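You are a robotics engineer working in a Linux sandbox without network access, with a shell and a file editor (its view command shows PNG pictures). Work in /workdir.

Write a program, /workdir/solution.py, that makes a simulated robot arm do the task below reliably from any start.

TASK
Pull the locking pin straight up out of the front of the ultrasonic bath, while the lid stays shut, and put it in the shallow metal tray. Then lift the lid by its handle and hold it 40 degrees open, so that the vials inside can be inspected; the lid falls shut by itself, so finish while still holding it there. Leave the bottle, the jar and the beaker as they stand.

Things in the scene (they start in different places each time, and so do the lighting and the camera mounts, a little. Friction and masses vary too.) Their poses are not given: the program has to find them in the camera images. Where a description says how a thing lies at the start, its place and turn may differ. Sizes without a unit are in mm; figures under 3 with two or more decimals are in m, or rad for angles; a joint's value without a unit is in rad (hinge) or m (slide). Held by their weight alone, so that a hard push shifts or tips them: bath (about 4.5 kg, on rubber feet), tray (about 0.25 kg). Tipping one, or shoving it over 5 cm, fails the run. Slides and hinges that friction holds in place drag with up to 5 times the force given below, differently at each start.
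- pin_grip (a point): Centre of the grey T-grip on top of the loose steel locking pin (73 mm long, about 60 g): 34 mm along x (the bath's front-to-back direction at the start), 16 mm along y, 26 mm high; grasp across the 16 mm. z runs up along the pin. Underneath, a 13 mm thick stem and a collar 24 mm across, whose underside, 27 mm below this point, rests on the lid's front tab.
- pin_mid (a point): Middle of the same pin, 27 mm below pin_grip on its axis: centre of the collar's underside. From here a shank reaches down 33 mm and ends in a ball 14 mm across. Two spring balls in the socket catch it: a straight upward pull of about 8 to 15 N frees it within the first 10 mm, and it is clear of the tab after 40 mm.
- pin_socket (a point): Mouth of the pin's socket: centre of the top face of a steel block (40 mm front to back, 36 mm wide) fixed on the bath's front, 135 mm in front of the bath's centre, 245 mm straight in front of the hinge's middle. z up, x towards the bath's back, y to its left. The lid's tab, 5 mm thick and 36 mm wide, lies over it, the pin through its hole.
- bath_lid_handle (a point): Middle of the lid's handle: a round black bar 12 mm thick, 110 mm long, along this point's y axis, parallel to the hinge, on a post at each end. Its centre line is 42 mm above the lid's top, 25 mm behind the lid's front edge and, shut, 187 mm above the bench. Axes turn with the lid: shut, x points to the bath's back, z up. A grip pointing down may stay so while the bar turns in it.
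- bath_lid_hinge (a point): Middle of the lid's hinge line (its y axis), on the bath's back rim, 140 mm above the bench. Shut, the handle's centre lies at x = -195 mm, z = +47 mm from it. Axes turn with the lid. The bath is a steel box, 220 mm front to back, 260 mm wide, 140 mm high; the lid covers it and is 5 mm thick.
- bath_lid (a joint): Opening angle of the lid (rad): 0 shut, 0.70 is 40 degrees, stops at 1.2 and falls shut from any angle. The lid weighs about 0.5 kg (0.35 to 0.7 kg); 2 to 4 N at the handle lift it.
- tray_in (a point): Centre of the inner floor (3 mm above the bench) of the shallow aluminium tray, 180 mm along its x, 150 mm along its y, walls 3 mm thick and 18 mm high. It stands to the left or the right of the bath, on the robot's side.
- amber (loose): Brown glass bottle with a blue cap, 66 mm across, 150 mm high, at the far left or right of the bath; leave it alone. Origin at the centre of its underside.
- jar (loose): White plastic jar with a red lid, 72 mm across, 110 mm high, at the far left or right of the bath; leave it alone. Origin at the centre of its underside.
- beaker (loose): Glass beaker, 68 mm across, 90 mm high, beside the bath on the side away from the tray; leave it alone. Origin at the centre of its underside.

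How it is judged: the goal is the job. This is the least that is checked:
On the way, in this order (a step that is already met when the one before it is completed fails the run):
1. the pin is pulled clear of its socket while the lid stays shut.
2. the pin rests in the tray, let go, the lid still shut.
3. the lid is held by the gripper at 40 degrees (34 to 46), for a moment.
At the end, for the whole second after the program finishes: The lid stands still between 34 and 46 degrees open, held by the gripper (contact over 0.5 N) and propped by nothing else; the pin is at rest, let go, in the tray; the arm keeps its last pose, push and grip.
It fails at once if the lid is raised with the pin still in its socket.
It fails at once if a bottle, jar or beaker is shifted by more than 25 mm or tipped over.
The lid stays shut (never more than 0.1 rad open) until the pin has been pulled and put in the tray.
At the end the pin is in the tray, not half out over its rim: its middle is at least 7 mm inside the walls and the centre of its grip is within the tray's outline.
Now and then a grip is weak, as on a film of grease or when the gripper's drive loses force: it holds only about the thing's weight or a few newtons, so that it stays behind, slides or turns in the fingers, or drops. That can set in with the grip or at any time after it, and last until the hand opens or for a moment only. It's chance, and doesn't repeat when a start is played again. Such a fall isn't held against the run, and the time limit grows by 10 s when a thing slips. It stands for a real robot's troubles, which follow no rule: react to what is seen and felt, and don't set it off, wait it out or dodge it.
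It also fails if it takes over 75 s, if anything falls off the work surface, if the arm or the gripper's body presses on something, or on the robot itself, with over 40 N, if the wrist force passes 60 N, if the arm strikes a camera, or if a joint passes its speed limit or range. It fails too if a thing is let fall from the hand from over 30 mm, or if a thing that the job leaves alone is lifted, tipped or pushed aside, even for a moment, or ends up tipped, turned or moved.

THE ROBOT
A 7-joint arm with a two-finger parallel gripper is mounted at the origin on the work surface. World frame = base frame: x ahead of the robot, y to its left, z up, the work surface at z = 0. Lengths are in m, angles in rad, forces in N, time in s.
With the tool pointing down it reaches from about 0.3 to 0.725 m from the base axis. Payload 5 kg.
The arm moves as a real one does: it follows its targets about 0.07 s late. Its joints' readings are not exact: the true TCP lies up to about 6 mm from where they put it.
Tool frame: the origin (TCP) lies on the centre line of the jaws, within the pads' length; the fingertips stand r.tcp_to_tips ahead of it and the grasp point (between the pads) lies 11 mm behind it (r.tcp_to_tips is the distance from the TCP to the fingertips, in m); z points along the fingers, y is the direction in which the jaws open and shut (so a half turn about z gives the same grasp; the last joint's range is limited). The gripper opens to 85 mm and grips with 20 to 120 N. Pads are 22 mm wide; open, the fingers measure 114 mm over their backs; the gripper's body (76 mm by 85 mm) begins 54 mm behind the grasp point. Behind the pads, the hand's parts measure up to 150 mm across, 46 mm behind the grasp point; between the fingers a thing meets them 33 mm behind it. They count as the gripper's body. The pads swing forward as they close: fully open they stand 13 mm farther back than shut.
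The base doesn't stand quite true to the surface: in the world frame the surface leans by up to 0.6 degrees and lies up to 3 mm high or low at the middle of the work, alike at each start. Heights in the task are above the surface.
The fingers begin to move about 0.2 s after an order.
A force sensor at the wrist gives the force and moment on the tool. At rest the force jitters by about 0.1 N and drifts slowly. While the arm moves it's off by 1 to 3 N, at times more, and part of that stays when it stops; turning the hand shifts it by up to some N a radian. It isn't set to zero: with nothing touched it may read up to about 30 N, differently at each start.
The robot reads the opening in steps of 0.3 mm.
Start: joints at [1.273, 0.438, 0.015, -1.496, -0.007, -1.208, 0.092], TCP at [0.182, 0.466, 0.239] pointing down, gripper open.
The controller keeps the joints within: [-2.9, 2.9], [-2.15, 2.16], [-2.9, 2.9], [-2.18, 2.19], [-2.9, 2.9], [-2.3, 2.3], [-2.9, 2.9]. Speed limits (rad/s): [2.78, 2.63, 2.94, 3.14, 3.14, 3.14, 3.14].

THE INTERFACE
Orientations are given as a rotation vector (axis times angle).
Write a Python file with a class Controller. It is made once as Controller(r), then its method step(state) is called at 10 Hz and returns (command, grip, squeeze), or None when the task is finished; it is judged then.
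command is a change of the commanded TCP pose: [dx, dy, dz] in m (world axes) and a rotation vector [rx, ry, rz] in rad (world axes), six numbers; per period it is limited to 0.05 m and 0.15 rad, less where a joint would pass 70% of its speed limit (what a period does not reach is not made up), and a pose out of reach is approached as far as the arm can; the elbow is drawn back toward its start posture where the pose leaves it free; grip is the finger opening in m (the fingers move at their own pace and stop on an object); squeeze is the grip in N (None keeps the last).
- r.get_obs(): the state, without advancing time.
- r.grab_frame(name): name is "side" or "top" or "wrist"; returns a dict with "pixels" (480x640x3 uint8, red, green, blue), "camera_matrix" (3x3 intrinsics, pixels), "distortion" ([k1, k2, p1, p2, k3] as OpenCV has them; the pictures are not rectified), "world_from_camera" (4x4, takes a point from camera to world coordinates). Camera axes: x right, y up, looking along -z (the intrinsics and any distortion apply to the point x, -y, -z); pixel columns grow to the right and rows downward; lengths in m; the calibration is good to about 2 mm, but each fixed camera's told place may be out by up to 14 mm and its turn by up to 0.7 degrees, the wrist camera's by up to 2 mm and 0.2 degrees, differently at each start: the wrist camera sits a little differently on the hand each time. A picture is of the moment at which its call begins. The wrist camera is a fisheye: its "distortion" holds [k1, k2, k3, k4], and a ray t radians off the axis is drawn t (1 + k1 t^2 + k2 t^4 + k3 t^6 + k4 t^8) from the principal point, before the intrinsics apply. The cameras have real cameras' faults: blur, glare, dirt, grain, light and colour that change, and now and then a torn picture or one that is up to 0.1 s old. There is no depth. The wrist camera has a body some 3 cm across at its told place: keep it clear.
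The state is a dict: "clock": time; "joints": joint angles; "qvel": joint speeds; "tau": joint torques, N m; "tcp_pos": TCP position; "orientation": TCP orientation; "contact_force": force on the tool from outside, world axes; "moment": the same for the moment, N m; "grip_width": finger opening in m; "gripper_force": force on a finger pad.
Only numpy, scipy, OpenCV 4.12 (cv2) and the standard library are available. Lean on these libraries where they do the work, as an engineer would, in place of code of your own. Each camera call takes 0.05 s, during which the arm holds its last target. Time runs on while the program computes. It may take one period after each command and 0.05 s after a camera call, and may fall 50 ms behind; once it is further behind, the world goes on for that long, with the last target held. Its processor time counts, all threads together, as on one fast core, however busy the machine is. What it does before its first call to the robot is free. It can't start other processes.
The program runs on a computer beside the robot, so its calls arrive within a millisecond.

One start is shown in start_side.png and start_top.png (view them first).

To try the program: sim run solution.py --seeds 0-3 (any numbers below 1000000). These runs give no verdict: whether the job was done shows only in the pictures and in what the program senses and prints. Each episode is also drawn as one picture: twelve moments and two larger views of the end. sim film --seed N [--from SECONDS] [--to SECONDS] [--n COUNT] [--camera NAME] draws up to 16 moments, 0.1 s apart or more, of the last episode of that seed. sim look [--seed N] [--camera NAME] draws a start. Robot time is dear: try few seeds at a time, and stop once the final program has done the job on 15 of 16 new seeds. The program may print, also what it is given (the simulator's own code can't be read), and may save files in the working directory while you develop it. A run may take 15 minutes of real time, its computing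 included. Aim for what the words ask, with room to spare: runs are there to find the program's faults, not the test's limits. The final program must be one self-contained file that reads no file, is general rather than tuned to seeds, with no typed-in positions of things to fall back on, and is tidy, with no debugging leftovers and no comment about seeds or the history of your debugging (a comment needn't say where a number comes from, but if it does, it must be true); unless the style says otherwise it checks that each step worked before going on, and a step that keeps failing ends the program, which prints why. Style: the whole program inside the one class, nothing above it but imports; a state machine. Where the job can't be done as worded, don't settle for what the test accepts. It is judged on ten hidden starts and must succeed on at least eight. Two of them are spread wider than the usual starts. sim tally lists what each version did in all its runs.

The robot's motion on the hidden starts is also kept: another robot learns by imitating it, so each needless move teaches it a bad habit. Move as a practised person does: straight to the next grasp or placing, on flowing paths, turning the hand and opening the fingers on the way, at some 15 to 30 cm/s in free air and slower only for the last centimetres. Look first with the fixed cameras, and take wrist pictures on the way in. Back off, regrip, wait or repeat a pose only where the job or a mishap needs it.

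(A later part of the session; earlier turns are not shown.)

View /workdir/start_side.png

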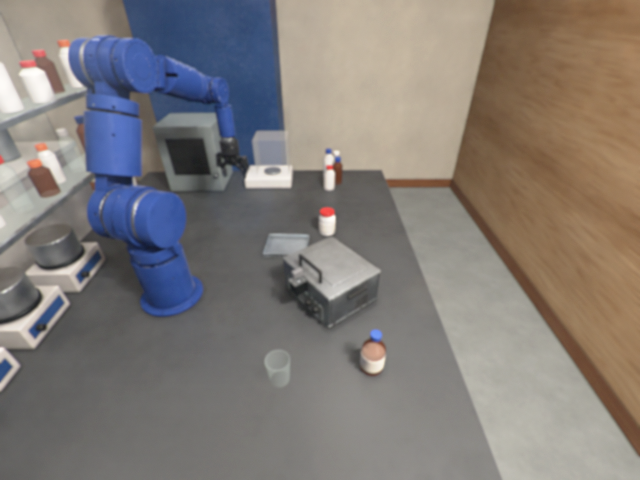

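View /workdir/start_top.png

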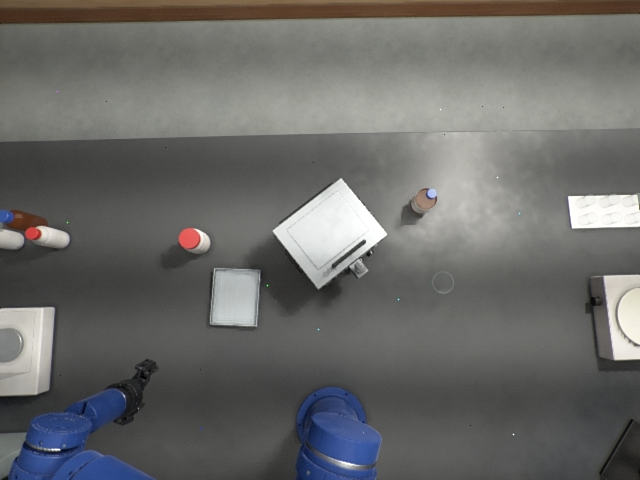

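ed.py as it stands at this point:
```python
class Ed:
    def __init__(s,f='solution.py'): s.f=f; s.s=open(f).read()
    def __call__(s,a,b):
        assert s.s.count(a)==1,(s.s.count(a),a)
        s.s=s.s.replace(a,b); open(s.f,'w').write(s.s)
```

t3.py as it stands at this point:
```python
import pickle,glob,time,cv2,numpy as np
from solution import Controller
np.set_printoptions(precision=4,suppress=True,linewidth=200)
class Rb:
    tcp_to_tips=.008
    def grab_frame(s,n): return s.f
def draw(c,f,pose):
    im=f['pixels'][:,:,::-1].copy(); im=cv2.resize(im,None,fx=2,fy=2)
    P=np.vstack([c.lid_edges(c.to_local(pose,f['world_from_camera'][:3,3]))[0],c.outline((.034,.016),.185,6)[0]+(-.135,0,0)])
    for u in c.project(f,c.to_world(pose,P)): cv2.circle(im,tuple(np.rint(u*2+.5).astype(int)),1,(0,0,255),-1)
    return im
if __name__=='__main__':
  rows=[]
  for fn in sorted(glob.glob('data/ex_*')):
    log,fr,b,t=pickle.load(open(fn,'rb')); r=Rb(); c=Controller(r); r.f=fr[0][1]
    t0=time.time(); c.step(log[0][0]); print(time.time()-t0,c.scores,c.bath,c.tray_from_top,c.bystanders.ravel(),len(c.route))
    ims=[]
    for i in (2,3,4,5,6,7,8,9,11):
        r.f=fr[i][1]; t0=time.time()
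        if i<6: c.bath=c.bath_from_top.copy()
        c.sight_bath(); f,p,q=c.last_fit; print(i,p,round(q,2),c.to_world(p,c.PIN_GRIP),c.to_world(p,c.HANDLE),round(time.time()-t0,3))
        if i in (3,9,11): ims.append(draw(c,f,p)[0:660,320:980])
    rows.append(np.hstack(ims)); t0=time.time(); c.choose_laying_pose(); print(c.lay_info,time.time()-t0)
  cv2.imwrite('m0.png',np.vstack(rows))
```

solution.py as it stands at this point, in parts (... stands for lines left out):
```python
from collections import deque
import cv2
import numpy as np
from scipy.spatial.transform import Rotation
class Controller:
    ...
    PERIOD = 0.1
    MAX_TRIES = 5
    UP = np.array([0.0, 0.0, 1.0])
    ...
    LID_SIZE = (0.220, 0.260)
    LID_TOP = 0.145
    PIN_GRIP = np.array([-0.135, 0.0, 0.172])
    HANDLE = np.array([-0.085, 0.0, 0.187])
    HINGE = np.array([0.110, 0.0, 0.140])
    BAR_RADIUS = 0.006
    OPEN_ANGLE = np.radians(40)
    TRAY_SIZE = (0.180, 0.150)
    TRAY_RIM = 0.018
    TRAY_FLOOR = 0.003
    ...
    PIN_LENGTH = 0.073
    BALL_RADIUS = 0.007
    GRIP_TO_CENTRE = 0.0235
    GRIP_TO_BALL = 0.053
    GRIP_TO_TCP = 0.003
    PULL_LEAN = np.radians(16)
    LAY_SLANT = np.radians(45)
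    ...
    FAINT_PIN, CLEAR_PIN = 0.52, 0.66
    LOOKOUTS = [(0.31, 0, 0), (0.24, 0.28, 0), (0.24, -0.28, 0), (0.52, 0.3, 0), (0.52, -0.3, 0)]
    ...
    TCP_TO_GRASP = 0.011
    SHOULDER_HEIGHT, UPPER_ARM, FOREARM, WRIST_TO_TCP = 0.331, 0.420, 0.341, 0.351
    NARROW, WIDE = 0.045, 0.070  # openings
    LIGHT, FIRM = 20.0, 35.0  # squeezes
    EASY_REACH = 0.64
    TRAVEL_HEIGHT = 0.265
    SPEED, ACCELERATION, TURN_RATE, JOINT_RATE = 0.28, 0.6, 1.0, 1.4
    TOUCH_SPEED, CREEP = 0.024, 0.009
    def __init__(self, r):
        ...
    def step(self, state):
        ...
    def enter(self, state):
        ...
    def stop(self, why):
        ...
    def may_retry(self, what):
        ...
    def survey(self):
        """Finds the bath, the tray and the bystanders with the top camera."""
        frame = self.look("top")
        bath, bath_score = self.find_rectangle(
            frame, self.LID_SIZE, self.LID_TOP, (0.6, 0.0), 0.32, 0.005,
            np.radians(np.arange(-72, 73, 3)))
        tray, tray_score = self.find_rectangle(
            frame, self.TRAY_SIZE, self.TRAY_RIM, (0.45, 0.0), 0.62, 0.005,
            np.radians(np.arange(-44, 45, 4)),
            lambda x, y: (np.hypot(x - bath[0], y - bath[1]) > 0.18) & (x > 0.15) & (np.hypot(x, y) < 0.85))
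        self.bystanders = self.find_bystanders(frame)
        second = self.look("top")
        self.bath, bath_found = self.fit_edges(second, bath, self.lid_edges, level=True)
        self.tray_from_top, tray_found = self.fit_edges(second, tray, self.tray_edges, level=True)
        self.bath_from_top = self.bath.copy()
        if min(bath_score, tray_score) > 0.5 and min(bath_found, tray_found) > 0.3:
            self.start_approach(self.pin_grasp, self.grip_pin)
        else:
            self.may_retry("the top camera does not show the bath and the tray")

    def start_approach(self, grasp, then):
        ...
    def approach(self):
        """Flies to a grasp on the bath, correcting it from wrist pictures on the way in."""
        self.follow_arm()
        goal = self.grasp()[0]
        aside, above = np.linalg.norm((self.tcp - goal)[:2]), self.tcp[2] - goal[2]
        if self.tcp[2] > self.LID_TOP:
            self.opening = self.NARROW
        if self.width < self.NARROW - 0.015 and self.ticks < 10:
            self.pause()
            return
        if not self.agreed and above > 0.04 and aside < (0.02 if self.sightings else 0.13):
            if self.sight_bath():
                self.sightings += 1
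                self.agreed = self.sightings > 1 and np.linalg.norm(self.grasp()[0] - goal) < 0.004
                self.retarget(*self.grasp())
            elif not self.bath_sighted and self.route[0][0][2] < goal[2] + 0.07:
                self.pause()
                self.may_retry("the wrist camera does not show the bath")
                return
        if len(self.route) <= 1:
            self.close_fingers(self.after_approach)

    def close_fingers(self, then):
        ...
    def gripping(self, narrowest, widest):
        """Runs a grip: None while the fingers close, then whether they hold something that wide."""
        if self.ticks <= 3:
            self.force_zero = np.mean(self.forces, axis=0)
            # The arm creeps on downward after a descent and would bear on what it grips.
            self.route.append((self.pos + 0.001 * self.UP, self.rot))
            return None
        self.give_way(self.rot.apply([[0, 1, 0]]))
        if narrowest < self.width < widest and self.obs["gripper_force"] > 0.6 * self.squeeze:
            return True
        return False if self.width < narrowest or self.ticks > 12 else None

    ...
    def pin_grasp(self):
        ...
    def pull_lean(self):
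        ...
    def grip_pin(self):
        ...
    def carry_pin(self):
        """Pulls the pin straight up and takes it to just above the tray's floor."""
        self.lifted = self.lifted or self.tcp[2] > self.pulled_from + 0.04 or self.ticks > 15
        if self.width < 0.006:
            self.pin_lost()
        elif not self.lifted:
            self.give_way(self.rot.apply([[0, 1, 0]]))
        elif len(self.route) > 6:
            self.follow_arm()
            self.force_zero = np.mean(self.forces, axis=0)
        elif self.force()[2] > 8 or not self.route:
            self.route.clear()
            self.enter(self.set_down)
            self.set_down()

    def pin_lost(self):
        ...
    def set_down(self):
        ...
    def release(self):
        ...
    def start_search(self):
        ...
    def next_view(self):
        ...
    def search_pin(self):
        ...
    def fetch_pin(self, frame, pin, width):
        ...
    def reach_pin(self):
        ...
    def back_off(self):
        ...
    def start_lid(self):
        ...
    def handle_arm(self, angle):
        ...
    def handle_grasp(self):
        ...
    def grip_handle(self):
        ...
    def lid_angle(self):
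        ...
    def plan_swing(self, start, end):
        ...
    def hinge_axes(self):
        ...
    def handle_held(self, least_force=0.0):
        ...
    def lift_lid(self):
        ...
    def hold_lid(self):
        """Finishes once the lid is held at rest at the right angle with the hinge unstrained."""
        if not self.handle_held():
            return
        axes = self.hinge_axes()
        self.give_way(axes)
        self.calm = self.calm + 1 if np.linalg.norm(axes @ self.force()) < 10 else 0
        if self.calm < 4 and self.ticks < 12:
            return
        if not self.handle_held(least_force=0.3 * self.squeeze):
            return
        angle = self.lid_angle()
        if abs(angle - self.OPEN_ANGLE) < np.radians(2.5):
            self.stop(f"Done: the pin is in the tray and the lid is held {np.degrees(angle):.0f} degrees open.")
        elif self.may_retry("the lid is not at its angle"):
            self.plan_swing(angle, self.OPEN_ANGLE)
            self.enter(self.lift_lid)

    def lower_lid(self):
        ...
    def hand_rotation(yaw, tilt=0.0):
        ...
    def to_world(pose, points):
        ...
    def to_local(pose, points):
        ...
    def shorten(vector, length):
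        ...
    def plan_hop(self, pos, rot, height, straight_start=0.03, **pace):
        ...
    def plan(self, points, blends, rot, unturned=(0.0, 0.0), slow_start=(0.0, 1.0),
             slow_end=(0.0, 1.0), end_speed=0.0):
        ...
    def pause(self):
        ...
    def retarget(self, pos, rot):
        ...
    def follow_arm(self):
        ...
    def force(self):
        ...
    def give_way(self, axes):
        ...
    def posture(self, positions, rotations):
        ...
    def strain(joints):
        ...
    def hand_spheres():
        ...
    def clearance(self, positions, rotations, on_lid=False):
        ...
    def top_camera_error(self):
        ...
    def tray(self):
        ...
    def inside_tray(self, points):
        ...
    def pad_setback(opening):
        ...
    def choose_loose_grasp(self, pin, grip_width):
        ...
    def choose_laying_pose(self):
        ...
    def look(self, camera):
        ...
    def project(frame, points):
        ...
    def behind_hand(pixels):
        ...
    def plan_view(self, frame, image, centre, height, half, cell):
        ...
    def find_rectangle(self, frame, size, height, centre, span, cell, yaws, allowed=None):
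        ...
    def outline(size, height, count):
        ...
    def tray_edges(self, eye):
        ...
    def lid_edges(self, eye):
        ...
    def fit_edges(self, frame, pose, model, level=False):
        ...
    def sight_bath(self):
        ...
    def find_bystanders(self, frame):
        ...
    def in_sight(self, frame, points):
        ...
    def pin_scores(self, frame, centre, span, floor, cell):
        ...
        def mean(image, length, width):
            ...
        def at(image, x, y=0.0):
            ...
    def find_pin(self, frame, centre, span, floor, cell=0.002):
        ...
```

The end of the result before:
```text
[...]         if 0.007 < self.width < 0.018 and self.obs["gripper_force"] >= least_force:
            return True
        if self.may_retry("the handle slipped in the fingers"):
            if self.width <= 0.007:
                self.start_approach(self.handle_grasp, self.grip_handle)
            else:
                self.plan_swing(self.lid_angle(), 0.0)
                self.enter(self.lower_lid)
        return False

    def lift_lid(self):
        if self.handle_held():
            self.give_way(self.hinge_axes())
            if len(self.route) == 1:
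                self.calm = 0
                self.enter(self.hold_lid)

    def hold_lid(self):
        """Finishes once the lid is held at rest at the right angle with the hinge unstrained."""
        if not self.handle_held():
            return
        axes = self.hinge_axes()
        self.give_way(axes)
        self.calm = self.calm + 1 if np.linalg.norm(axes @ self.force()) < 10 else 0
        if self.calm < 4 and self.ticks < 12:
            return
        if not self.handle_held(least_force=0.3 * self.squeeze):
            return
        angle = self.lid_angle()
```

```bash
cd /workdir; python3 - <<'E'
from ed import Ed
rep=Ed()
rep("self.width < narrowest or self.ticks > 12","self.width < narrowest or self.ticks > 7")
rep('''            self.follow_arm()
            self.force_zero = np.mean(self.forces, axis=0)
        elif self.force()[2] > 8''','''            self.follow_arm()
            self.force_zero += 0.3 * self.force()
        elif self.force()[2] > 8''')
rep('''"""Finds the bath, the tray and the bystanders with the top camera."""''','''"""Searches the top camera's view of the bench for the bath, the tray and the bystanders."""''')
rep("Finishes once the lid is held at rest at the right angle with the hinge unstrained.","Eases the load on the hinge, and finishes if the grip and the lid's angle are good.")
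E
sed -n 440,900p solution.py | head -150; sim run solution.py --seeds 100-107
```

```text
        angle = self.lid_angle()
        if abs(angle - self.OPEN_ANGLE) < np.radians(2.5):
            self.stop(f"Done: the pin is in the tray and the lid is held {np.degrees(angle):.0f} degrees open.")
        elif self.may_retry("the lid is not at its angle"):
            self.plan_swing(angle, self.OPEN_ANGLE)
            self.enter(self.lift_lid)

    def lower_lid(self):
        """Shuts the lid gently, in order to take a fresh grip."""
        self.give_way(self.hinge_axes())
        if self.width <= 0.007 or self.lid_angle() < 0.02 or self.ticks > 20:
            self.start_approach(self.handle_grasp, self.grip_handle)

    # ------------------------------------------------------------------ motion

    @staticmethod
    def hand_rotation(yaw, tilt=0.0):
        """The hand pointing down with its x axis at yaw, then tilted to point that way."""
        return Rotation.from_euler("ZYX", np.stack(np.broadcast_arrays(yaw, -tilt, np.pi), axis=-1))

    @staticmethod
    def to_world(pose, points):
        c, s = np.cos(pose[3]), np.sin(pose[3])
        return np.asarray(points) @ np.array([[c, s, 0], [-s, c, 0], [0, 0, 1]]) + pose[:3]

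    @staticmethod
    def to_local(pose, points):
        c, s = np.cos(pose[3]), np.sin(pose[3])
        return (np.asarray(points) - pose[:3]) @ np.array([[c, -s, 0], [s, c, 0], [0, 0, 1]])

    @staticmethod
    def shorten(vector, length):
        return vector * min(1.0, length / (np.linalg.norm(vector) + 1e-12))

    def plan_hop(self, pos, rot, height, straight_start=0.03, **pace):
        """Sets a route that rises to height, crosses over and comes straight down on pos."""
        points, blends = [np.r_[pos[:2], height], pos], [max(height - pos[2] - 0.035, 0.0)]
        rise = height - self.pos[2]
        if rise > 0.05:
            points.insert(0, np.r_[self.pos[:2], height])
            blends.insert(0, np.clip(rise - straight_start, 0.0, 0.15))
        blends[-1] = min(blends[-1], 0.15)
        straight_end = 0.6 * (height - pos[2]) if pos[2] > self.LID_TOP else 0.05
        self.plan(points, blends, rot, (straight_start * (rise > 0.05), straight_end), **pace)

    def plan(self, points, blends, rot, unturned=(0.0, 0.0), slow_start=(0.0, 1.0),
             slow_end=(0.0, 1.0), end_speed=0.0):
        """Sets a route through points, each corner rounded over its length in blends.

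        The hand turns to rot on the way, except over the first and last lengths in unturned.
        slow_start and slow_end are (length, speed) of a gentle first and last stretch.
        """
        corners = np.array([self.pos, *points])
        legs = np.diff(corners, axis=0)
        lengths = np.linalg.norm(legs, axis=1) + 1e-9
        cuts = np.r_[0.0, blends, 0.0]
        legs *= (np.minimum(1, lengths / (cuts[:-1] + cuts[1:] + 1e-9)) / lengths)[:, None]
        t = np.linspace(0, 1, 60)[:, None]
        curves = [corners[i] + cuts[i] * (t ** 2 * legs[i] - (1 - t) ** 2 * legs[i - 1])
                  for i in range(1, len(legs))]
        path = np.vstack([corners[0], *curves, corners[-1]])
        along = np.r_[0, np.cumsum(np.linalg.norm(np.diff(path, axis=0), axis=1) + 1e-7)]
        s, ds = np.linspace(0, along[-1], 150, retstep=True)
        path = np.column_stack([np.interp(s, along, p) for p in path.T])

        spin = (rot * self.rot.inv()).as_rotvec()
        margins = np.array(unturned) * min(1, 0.7 * s[-1] / (sum(unturned) + 1e-9))
        u = np.clip((s - margins[0]) / (s[-1] - margins.sum()), 0, 1)
        turned = 0.5 * u + 0.5 * u * u * (3 - 2 * u)
        joints = np.unwrap(self.posture(path, Rotation.from_rotvec(turned[:, None] * spin) * self.rot), axis=0)

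        bend = np.linalg.norm(np.gradient(np.gradient(path, ds, axis=0), ds, axis=0), axis=1)
        speed = 1 / np.max([np.full_like(s, 1 / self.SPEED),
                            np.sqrt(bend / (1.5 * self.ACCELERATION)),
                            np.gradient(turned, ds) * np.linalg.norm(spin) / self.TURN_RATE,
                            np.abs(np.gradient(joints, ds, axis=0)).max(axis=1) / self.JOINT_RATE,
                            (s < slow_start[0]) / slow_start[1],
                            (s[-1] - s < slow_end[0]) / slow_end[1]], axis=0)
        speed[0], speed[-1] = 0.0, end_speed
        speed = np.sqrt((speed ** 2 + 2 * self.ACCELERATION * np.abs(s[:, None] - s)).min(axis=1))
        times = np.r_[0, np.cumsum(2 * ds / (speed[1:] + speed[:-1]))]
        at = np.interp(np.linspace(0, times[-1], int(times[-1] / self.PERIOD) + 2)[1:], times, s)
        positions = np.column_stack([np.interp(at, s, p) for p in path.T])
        rotations = Rotation.from_rotvec(np.interp(at, s, turned)[:, None] * spin) * self.rot
        self.route = deque((p, rotations[i]) for i, p in enumerate(positions))

    def pause(self):
        self.route.appendleft((self.pos, self.rot))

    def retarget(self, pos, rot):
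        """Bends the rest of the route so that it ends at the given pose."""
        shift = pos - self.route[-1][0]
        spin = (rot * self.route[-1][1].inv()).as_rotvec()
        ramp = np.minimum(1, np.arange(1, len(self.route) + 1) / min(4, len(self.route)))
        self.route = deque((p + k * shift, Rotation.from_rotvec(k * spin) * q)
                           for k, (p, q) in zip(ramp, self.route))

    def follow_arm(self):
        """Corrects the tally of the commanded pose when the arm has been unable to keep up with it."""
        pos, rot = self.previous
        move, turn = self.pos - pos, (self.rot * rot.inv()).as_rotvec()
        shift = self.tcp - pos - 0.3 * move
        spin = (self.attitude * rot.inv()).as_rotvec() - 0.3 * turn
        shift -= self.shorten(shift, 0.004 + 0.4 * np.linalg.norm(move))
        spin -= self.shorten(spin, 0.015 + 0.4 * np.linalg.norm(turn))
        self.pos, self.rot = self.pos + 0.5 * shift, Rotation.from_rotvec(0.5 * spin) * self.rot

    def force(self):
        return self.forces[-1] - self.force_zero

    def give_way(self, axes):
        """Moves the hand, and what is left of its route, with the force along each of axes."""
        push = axes @ self.force()
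        push -= np.clip(push, -1.5, 1.5)
        shift = np.clip(6e-5 * push, -0.0015, 0.0015) @ axes
        self.route = deque((p + shift, q) for p, q in self.route or [(self.pos, self.rot)])

    # ------------------------------------------------------------------ reach and clearance

    def posture(self, positions, rotations):
        """Approximate base, shoulder, elbow and three wrist angles for each hand pose, elbow up."""
        wrists = np.atleast_2d(positions - rotations.apply([0, 0, self.WRIST_TO_TCP]))
        out, up = np.hypot(wrists[:, 0], wrists[:, 1]), wrists[:, 2] - self.SHOULDER_HEIGHT
        a, b = self.UPPER_ARM, self.FOREARM
        base = np.arctan2(wrists[:, 1], wrists[:, 0])
        elbow = np.arccos(np.clip((out ** 2 + up ** 2 - a * a - b * b) / (2 * a * b), -1, 1))
        shoulder = np.arctan2(out, up) - np.arctan2(b * np.sin(elbow), a + b * np.cos(elbow))
        forearm = Rotation.from_euler("ZY", np.c_[base, shoulder + elbow])
        wrist = forearm.inv() * rotations * Rotation.from_euler("z", np.pi)
        return np.c_[base, shoulder, elbow, wrist.as_euler("ZYZ")]

    @staticmethod
    def strain(joints):
        """Penalty for postures near a joint's limit, full stretch or a straight wrist."""
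        free = np.clip(joints, (-2.5, -2.0, 0.6, -2.3, 0.45, -2.3), (2.5, 2.0, 2.02, 2.3, 2.1, 2.3))
        return 20 * np.abs(joints - free).sum(axis=1)

    @staticmethod
    def hand_spheres():
        """Spheres (x, y, z, radius) in the tool frame that stand for the hand and its camera."""
        spheres = [(0.07, -0.007, -0.134, 0.025)]
        for side in (-1, 1):
            spheres += [(0, side * 0.025, -0.008, 0.014), (0, side * 0.04, -0.035, 0.02),
                        (0, side * 0.055, -0.06, 0.022)]
        spheres += [(0, 0, -z, 0.052) for z in (0.10, 0.14, 0.18, 0.22)]
        spheres += [(0, 0, -z, 0.075) for z in (0.27, 0.35)]
        return np.array(spheres)

    def clearance(self, positions, rotations, on_lid=False):
        """Least gap between the hand and the bath or a bystander, for each hand pose."""
seed 100: ran (14.58 s, 0.08 s of it while the program computed)
  peaks (forces smoothed over 0.04 s; joint_speed as a share of its limit): {'wrist_N': 17.41, 'joint_speed': 0.39}
  printed:
    Done: the pin is in the tray and the lid is held 40 degrees open.
seed 101: ran (15.81 s, 0.06 s of it while the program computed)
  peaks (forces smoothed over 0.04 s; joint_speed as a share of its limit): {'wrist_N': 18.23, 'joint_speed': 0.35}
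  printed:
    Done: the pin is in the tray and the lid is held 40 degrees open.
seed 102: ran (15.35 s)
  peaks (forces smoothed over 0.04 s; joint_speed as a share of its limit): {'wrist_N': 21.02, 'joint_speed': 0.44}
  printed:
    Done: the pin is in the tray and the lid is held 40 degrees open.
seed 103: ran (15.38 s, 0.08 s of it while the program computed)
  peaks (forces smoothed over 0.04 s; joint_speed as a share of its limit): {'wrist_N': 23.81, 'joint_speed': 0.31}
  printed:
    Done: the pin is in the tray and the lid is held 40 degrees open.
seed 104: ran (14.35 s)
  peaks (forces smoothed over 0.04 s; joint_speed as a share of its limit): {'wrist_N': 18.29, 'joint_speed': 0.43}
  printed:
    Done: the pin is in the tray and the lid is held 40 degrees open.
seed 105: ran (14.9 s)
  peaks (forces smoothed over 0.04 s; joint_speed as a share of its limit): {'wrist_N': 21.57, 'joint_speed': 0.35}
  printed:
    Done: the pin is in the tray and the lid is held 40 degrees open.
seed 106: ran (15.29 s, 0.09 s of it while the program computed)
  peaks (forces smoothed over 0.04 s; joint_speed as a share of its limit): {'wrist_N': 21.66, 'joint_speed': 0.34}
  printed:
    Done: the pin is in the tray and the lid is held 40 degrees open.
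seed 107: ran (14.81 s, 0.06 s of it while the program computed)
  peaks (forces smoothed over 0.04 s; joint_speed as a share of its limit): {'wrist_N': 16.41, 'joint_speed': 0.28}
  printed:
    Done: the pin is in the tray and the lid is held 40 degrees open.
seed 100 drawn, picture: /workdir/pics/film_48_100.png
seed 101 drawn, picture: /workdir/pics/film_48_101.png
seed 102 drawn, picture: /workdir/pics/film_48_102.png
seed 103 drawn, picture: /workdir/pics/film_48_103.png
seed 104 drawn, picture: /workdir/pics/film_48_104.png
seed 105 drawn, picture: /workdir/pics/film_48_105.png
seed 106 drawn, picture: /workdir/pics/film_48_106.png
seed 107 drawn, picture: /workdir/pics/film_48_107.png
8 run
```

```bash
cd /workdir; sim run solution.py --seeds 108-115 | grep -v drawn; cat > mont.py <<'E'
import cv2,numpy as np,glob,sys
I=[]
for s in range(int(sys.argv[1]),int(sys.argv[2])+1):
    im=cv2.imread(sorted(glob.glob(f'/workdir/pics/film_*_{s}.png'))[-1]); t=np.hstack([im[770:1010,210:410],im[780:1020,760:1060]]); cv2.putText(t,str(s),(5,20),0,.7,(0,255,0),2); I.append(t)
cv2.imwrite('/workdir/m0.png',np.vstack([np.hstack(I[i:i+4]) for i in range(0,len(I),4)]))
E
python3 mont.py 100 115
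```

View /workdir/m0.png

```text
seed 108: ran (15.66 s, 0.11 s of it while the program computed)
  peaks (forces smoothed over 0.04 s; joint_speed as a share of its limit): {'wrist_N': 21.44, 'joint_speed': 0.44}
  printed:
    Done: the pin is in the tray and the lid is held 41 degrees open.
seed 109: ran (15.05 s, 0.05 s of it while the program computed)
  peaks (forces smoothed over 0.04 s; joint_speed as a share of its limit): {'wrist_N': 18.21, 'joint_speed': 0.44}
  printed:
    Done: the pin is in the tray and the lid is held 40 degrees open.
seed 110: ran (15.4 s)
  peaks (forces smoothed over 0.04 s; joint_speed as a share of its limit): {'wrist_N': 18.57, 'joint_speed': 0.35}
  printed:
    Done: the pin is in the tray and the lid is held 40 degrees open.
seed 111: ran (14.6 s)
  peaks (forces smoothed over 0.04 s; joint_speed as a share of its limit): {'wrist_N': 22.73, 'joint_speed': 0.41}
  printed:
    Done: the pin is in the tray and the lid is held 40 degrees open.
seed 112: ran (14.45 s)
  peaks (forces smoothed over 0.04 s; joint_speed as a share of its limit): {'wrist_N': 20.61, 'joint_speed': 0.38}
  printed:
    Done: the pin is in the tray and the lid is held 40 degrees open.
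seed 113: ran (15.1 s)
  peaks (forces smoothed over 0.04 s; joint_speed as a share of its limit): {'wrist_N': 17.78, 'joint_speed': 0.37}
  printed:
    Done: the pin is in the tray and the lid is held 40 degrees open.
seed 114: ran (15.87 s, 0.12 s of it while the program computed)
  peaks (forces smoothed over 0.04 s; joint_speed as a share of its limit): {'wrist_N': 26.41, 'joint_speed': 0.4}
  printed:
    Done: the pin is in the tray and the lid is held 40 degrees open.
seed 115: ran (15.22 s, 0.12 s of it while the program computed)
  peaks (forces smoothed over 0.04 s; joint_speed as a share of its limit): {'wrist_N': 19.35, 'joint_speed': 0.32}
  printed:
    Done: the pin is in the tray and the lid is held 40 degrees open.
8 run
```

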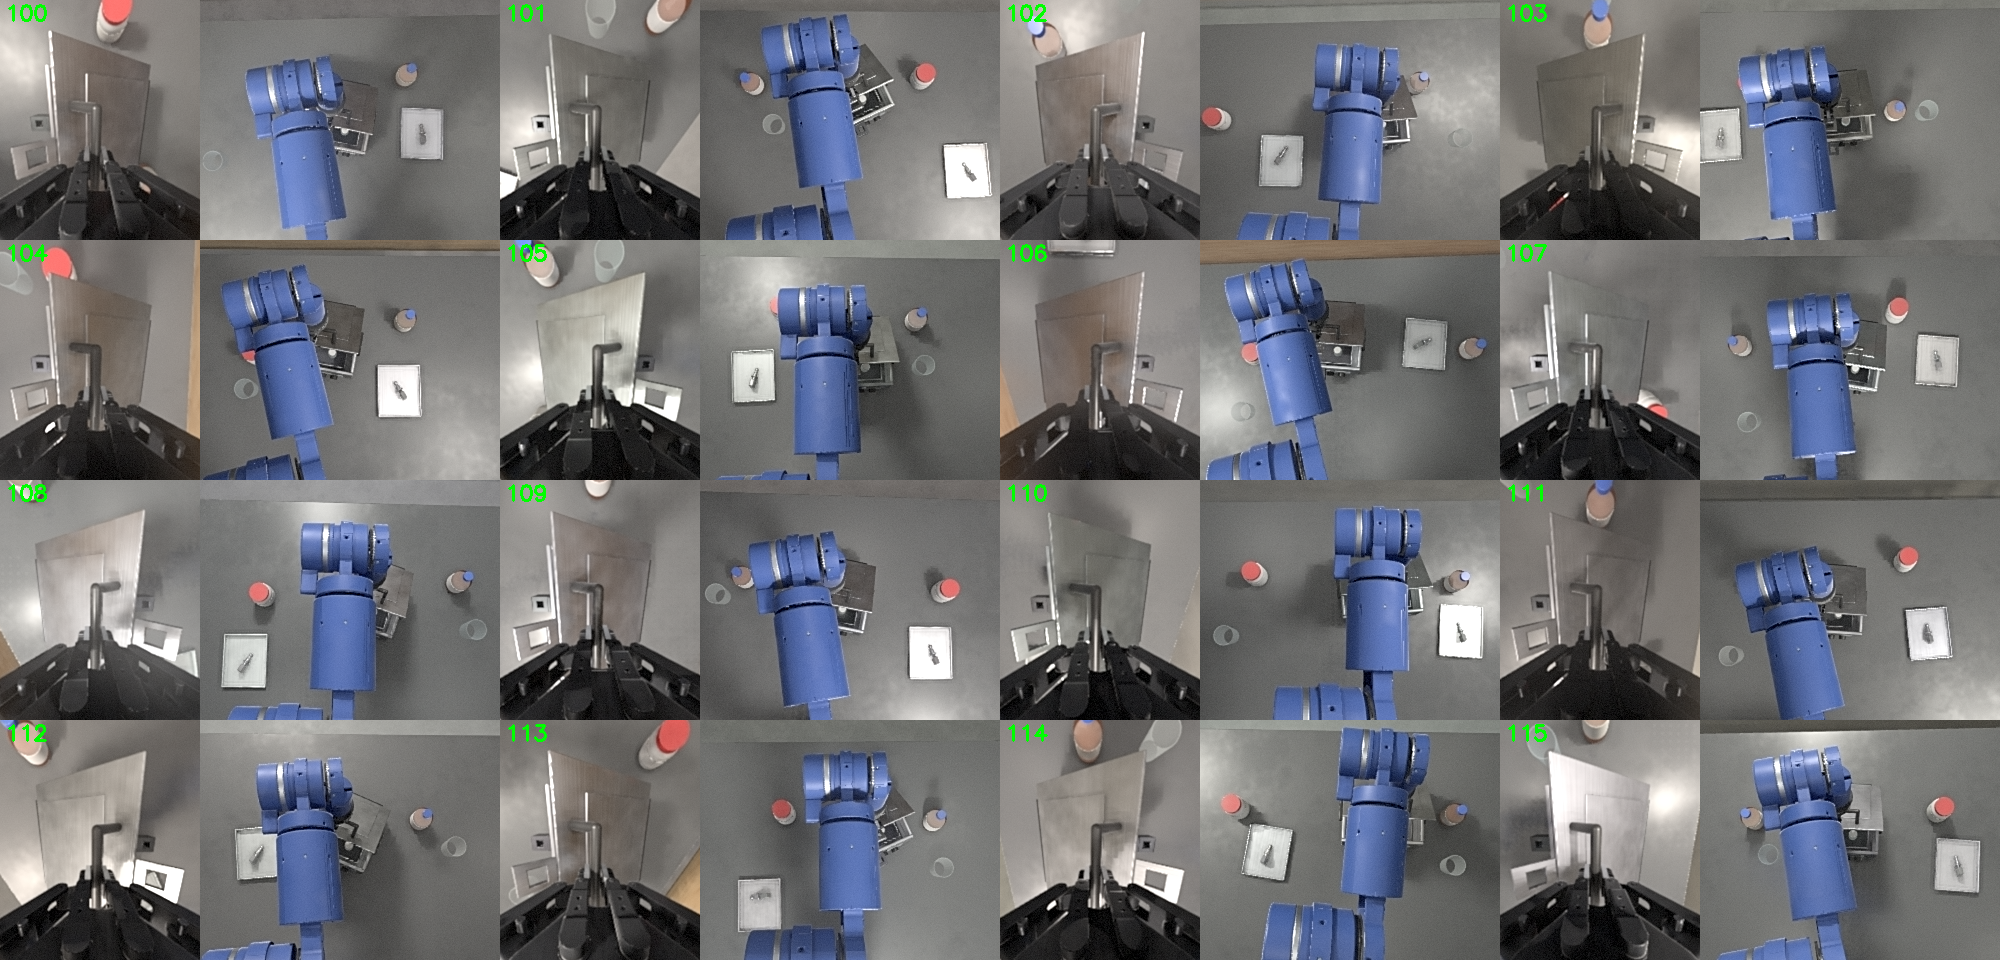

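```bash
cd /workdir; sim film --seed 113 --from 3.2 --to 7.6 --n 12 --camera wrist; cat > mock.py <<'E'
import pickle,numpy as np,itertools
from scipy.spatial.transform import Rotation as R
from solution import Controller
from t3 import Rb
for fn,touch in (('run_555_-42',True),('run_618_105',False),('run_622_57',True)):
    d=pickle.load(open(f'drops/{fn}.pk','rb')); r=Rb(); r.f=d['F'][-3][3]; c=Controller(r)
    c.bath=d['bath'];c.bath_from_top=d['top'];c.bystanders=d['by'];c.bath_sighted=True;c.tray_from_top=d['tray']-np.r_[c.top_camera_error(),0]
    st=dict(d['L'][-1][1]); p=st['tcp_pos'].copy(); Q=R.from_rotvec(st['orientation']); c.pos,c.rot=c.previous=p.copy(),Q; c.start_search(); w=.07; names=[]
    for k in range(600):
        n=c.state.__name__; names.append(n)
        floor=d['bath'][2]+(.002 if n=='reach_pin' else .010 if touch else -1)
        obj={'grip_pin':getattr(c,'loose_width',0),'grip_handle':.0113}.get(n)
        if obj: held=obj
        w=max(c.opening,held) if c.opening==0 else c.opening
        out=c.step(dict(st,clock=k*.1,tcp_pos=p.copy(),orientation=Q.as_rotvec(),grip_width=w,gripper_force=20.*(c.opening==0),contact_force=np.array([0,0,10.*(p[2]<floor)]))) if n not in('approach',) or not setattr(c,'agreed',True) else 0
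        if out is None: break
        p=p+out[0][:3]; Q=R.from_rotvec(out[0][3:])*Q
        if c.state.__name__.startswith('grip'): held=.0113 if 'handle' in c.state.__name__ else c.loose_width
    print(fn,[(n,len(list(g))) for n,g in itertools.groupby(names)][:14])
E
python3 mock.py; sim tally | tail -30; python3 -m pyflakes solution.py 2>/dev/null; grep -nE "seed|pickle|open\(" solution.py; wc -l solution.py
```

```bash
cd /workdir; cp "$(ls -t pics/part_*113* | head -1)" m1.png
```

View /workdir/m1.png

```text
picture: /workdir/pics/part_1_113.png
Giving up: the dropped pin is nowhere to be seen.
run_555_-42 [('search_pin', 113)]
11.6 s: the pin was not felt to touch the tray.
24.1 s: the pin was not felt to touch the tray.
36.6 s: the pin was not felt to touch the tray.
49.1 s: the pin was not felt to touch the tray.
run_618_105 [('search_pin', 10), ('reach_pin', 43), ('grip_pin', 4), ('carry_pin', 28), ('set_down', 29), ('release', 3), ('search_pin', 18), ('reach_pin', 43), ('grip_pin', 4), ('carry_pin', 28), ('set_down', 29), ('release', 3), ('search_pin', 18), ('reach_pin', 43)]
Giving up: the dropped pin is nowhere to be seen.
run_622_57 [('search_pin', 99)]
version 1, dump.py: 4 runs, on seeds 0-3; peak wrist force 0 N, highest fall 0 mm, largest shift of a thing to be left alone 0 mm
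version 2, ex.py: 3 runs, on seeds 0-2; peak wrist force 6 N, highest fall 0 mm, largest shift of a thing to be left alone 0 mm
version 3, dev.py: 3 runs, on seeds 0-2; peak wrist force 35 N, highest fall 3 mm, largest shift of a thing to be left alone 0 mm
version 4, dev.py: 4 runs, on seeds 1-4; peak wrist force 43 N, highest fall 2 mm, largest shift of a thing to be left alone 0 mm
version 5, dev.py: 2 runs, on seeds 3-4; peak wrist force 45 N, highest fall 2 mm, largest shift of a thing to be left alone 0 mm
version 6, dev.py: 6 runs, on seeds 0-5; peak wrist force 23 N, highest fall 184 mm, largest shift of a thing to be left alone 0 mm
version 7, dev.py: 5 runs, on seeds 3-7; peak wrist force 65 N, highest fall 194 mm, largest shift of a thing to be left alone 0 mm
version 8, dev.py: 5 runs, on seeds 3-4,7-9; peak wrist force 49 N, highest fall 200 mm, largest shift of a thing to be left alone 0 mm
version 9, dev.py: 4 runs, on seeds 4,11-12,37; peak wrist force 22 N, highest fall 3 mm, largest shift of a thing to be left alone 0 mm
version 10, dev.py: 2 runs, on seeds 13-14; peak wrist force 23 N, highest fall 2 mm, largest shift of a thing to be left alone 0 mm
version 11, dev.py: 2 runs, on seeds 15-16; peak wrist force 27 N, highest fall 2 mm, largest shift of a thing to be left alone 0 mm
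version 12, solution.py as it stands: 16 runs, on seeds 100-115; peak wrist force 26 N, highest fall 4 mm, largest shift of a thing to be left alone 0 mm
904 solution.py
```

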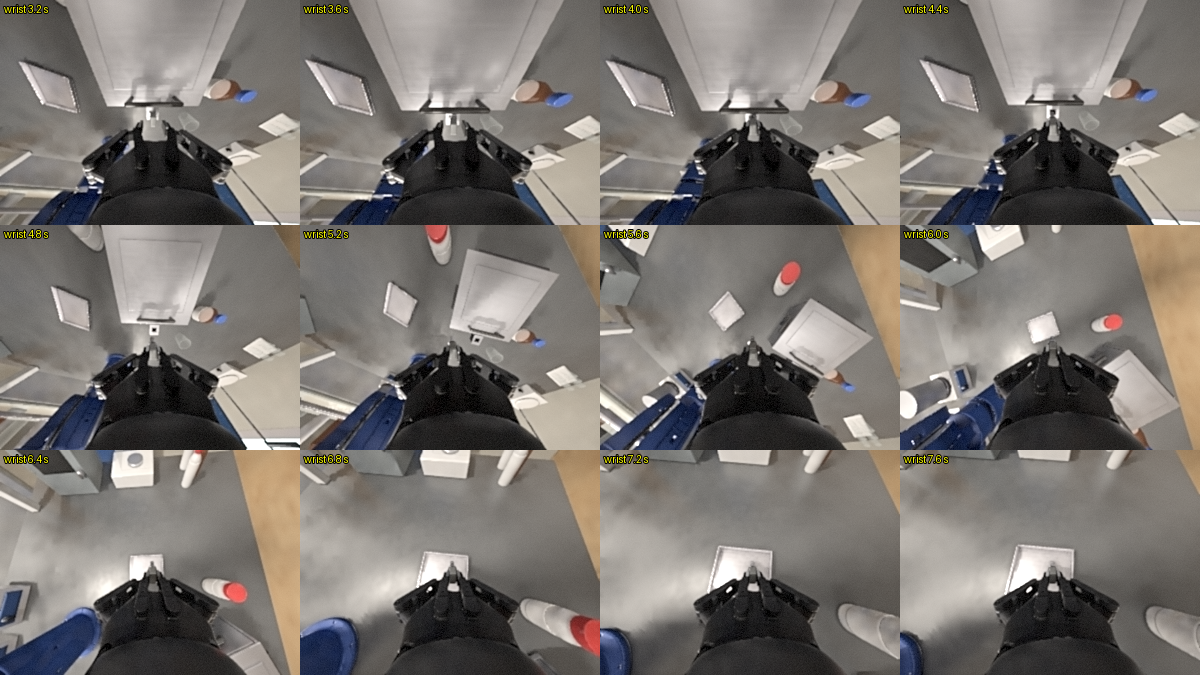

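```bash
cd /workdir; sed -i "s/for fn,touch in .*/for fn,touch in (('run_618_105',True),):/; s/(.002 if n=='reach_pin' else .010 if touch/(.02 if n=='reach_pin' else .024 if touch/" mock.py; python3 mock.py; mkdir -p dev; mv data drops tops dev.py devtail.py hook_*.py t[0-9]*.py ed.py ex.py dump.py vis.py kin.py show.py peaks.py verify.py mont.py mock.py m*.png dev/; rm -rf __pycache__; ls; sim tally | tail -1
```

```text
Done: the pin is in the tray and the lid is held 40 degrees open.
run_618_105 [('search_pin', 10), ('reach_pin', 37), ('back_off', 1), ('grip_pin', 4), ('carry_pin', 27), ('set_down', 26), ('release', 3), ('approach', 27), ('grip_handle', 4), ('lift_lid', 18), ('hold_lid', 4)]
dev
pics
solution.py
start_side.png
start_top.png
version 12, solution.py as it stands: 16 runs, on seeds 100-115; peak wrist force 26 N, highest fall 4 mm, largest shift of a thing to be left alone 0 mm
```

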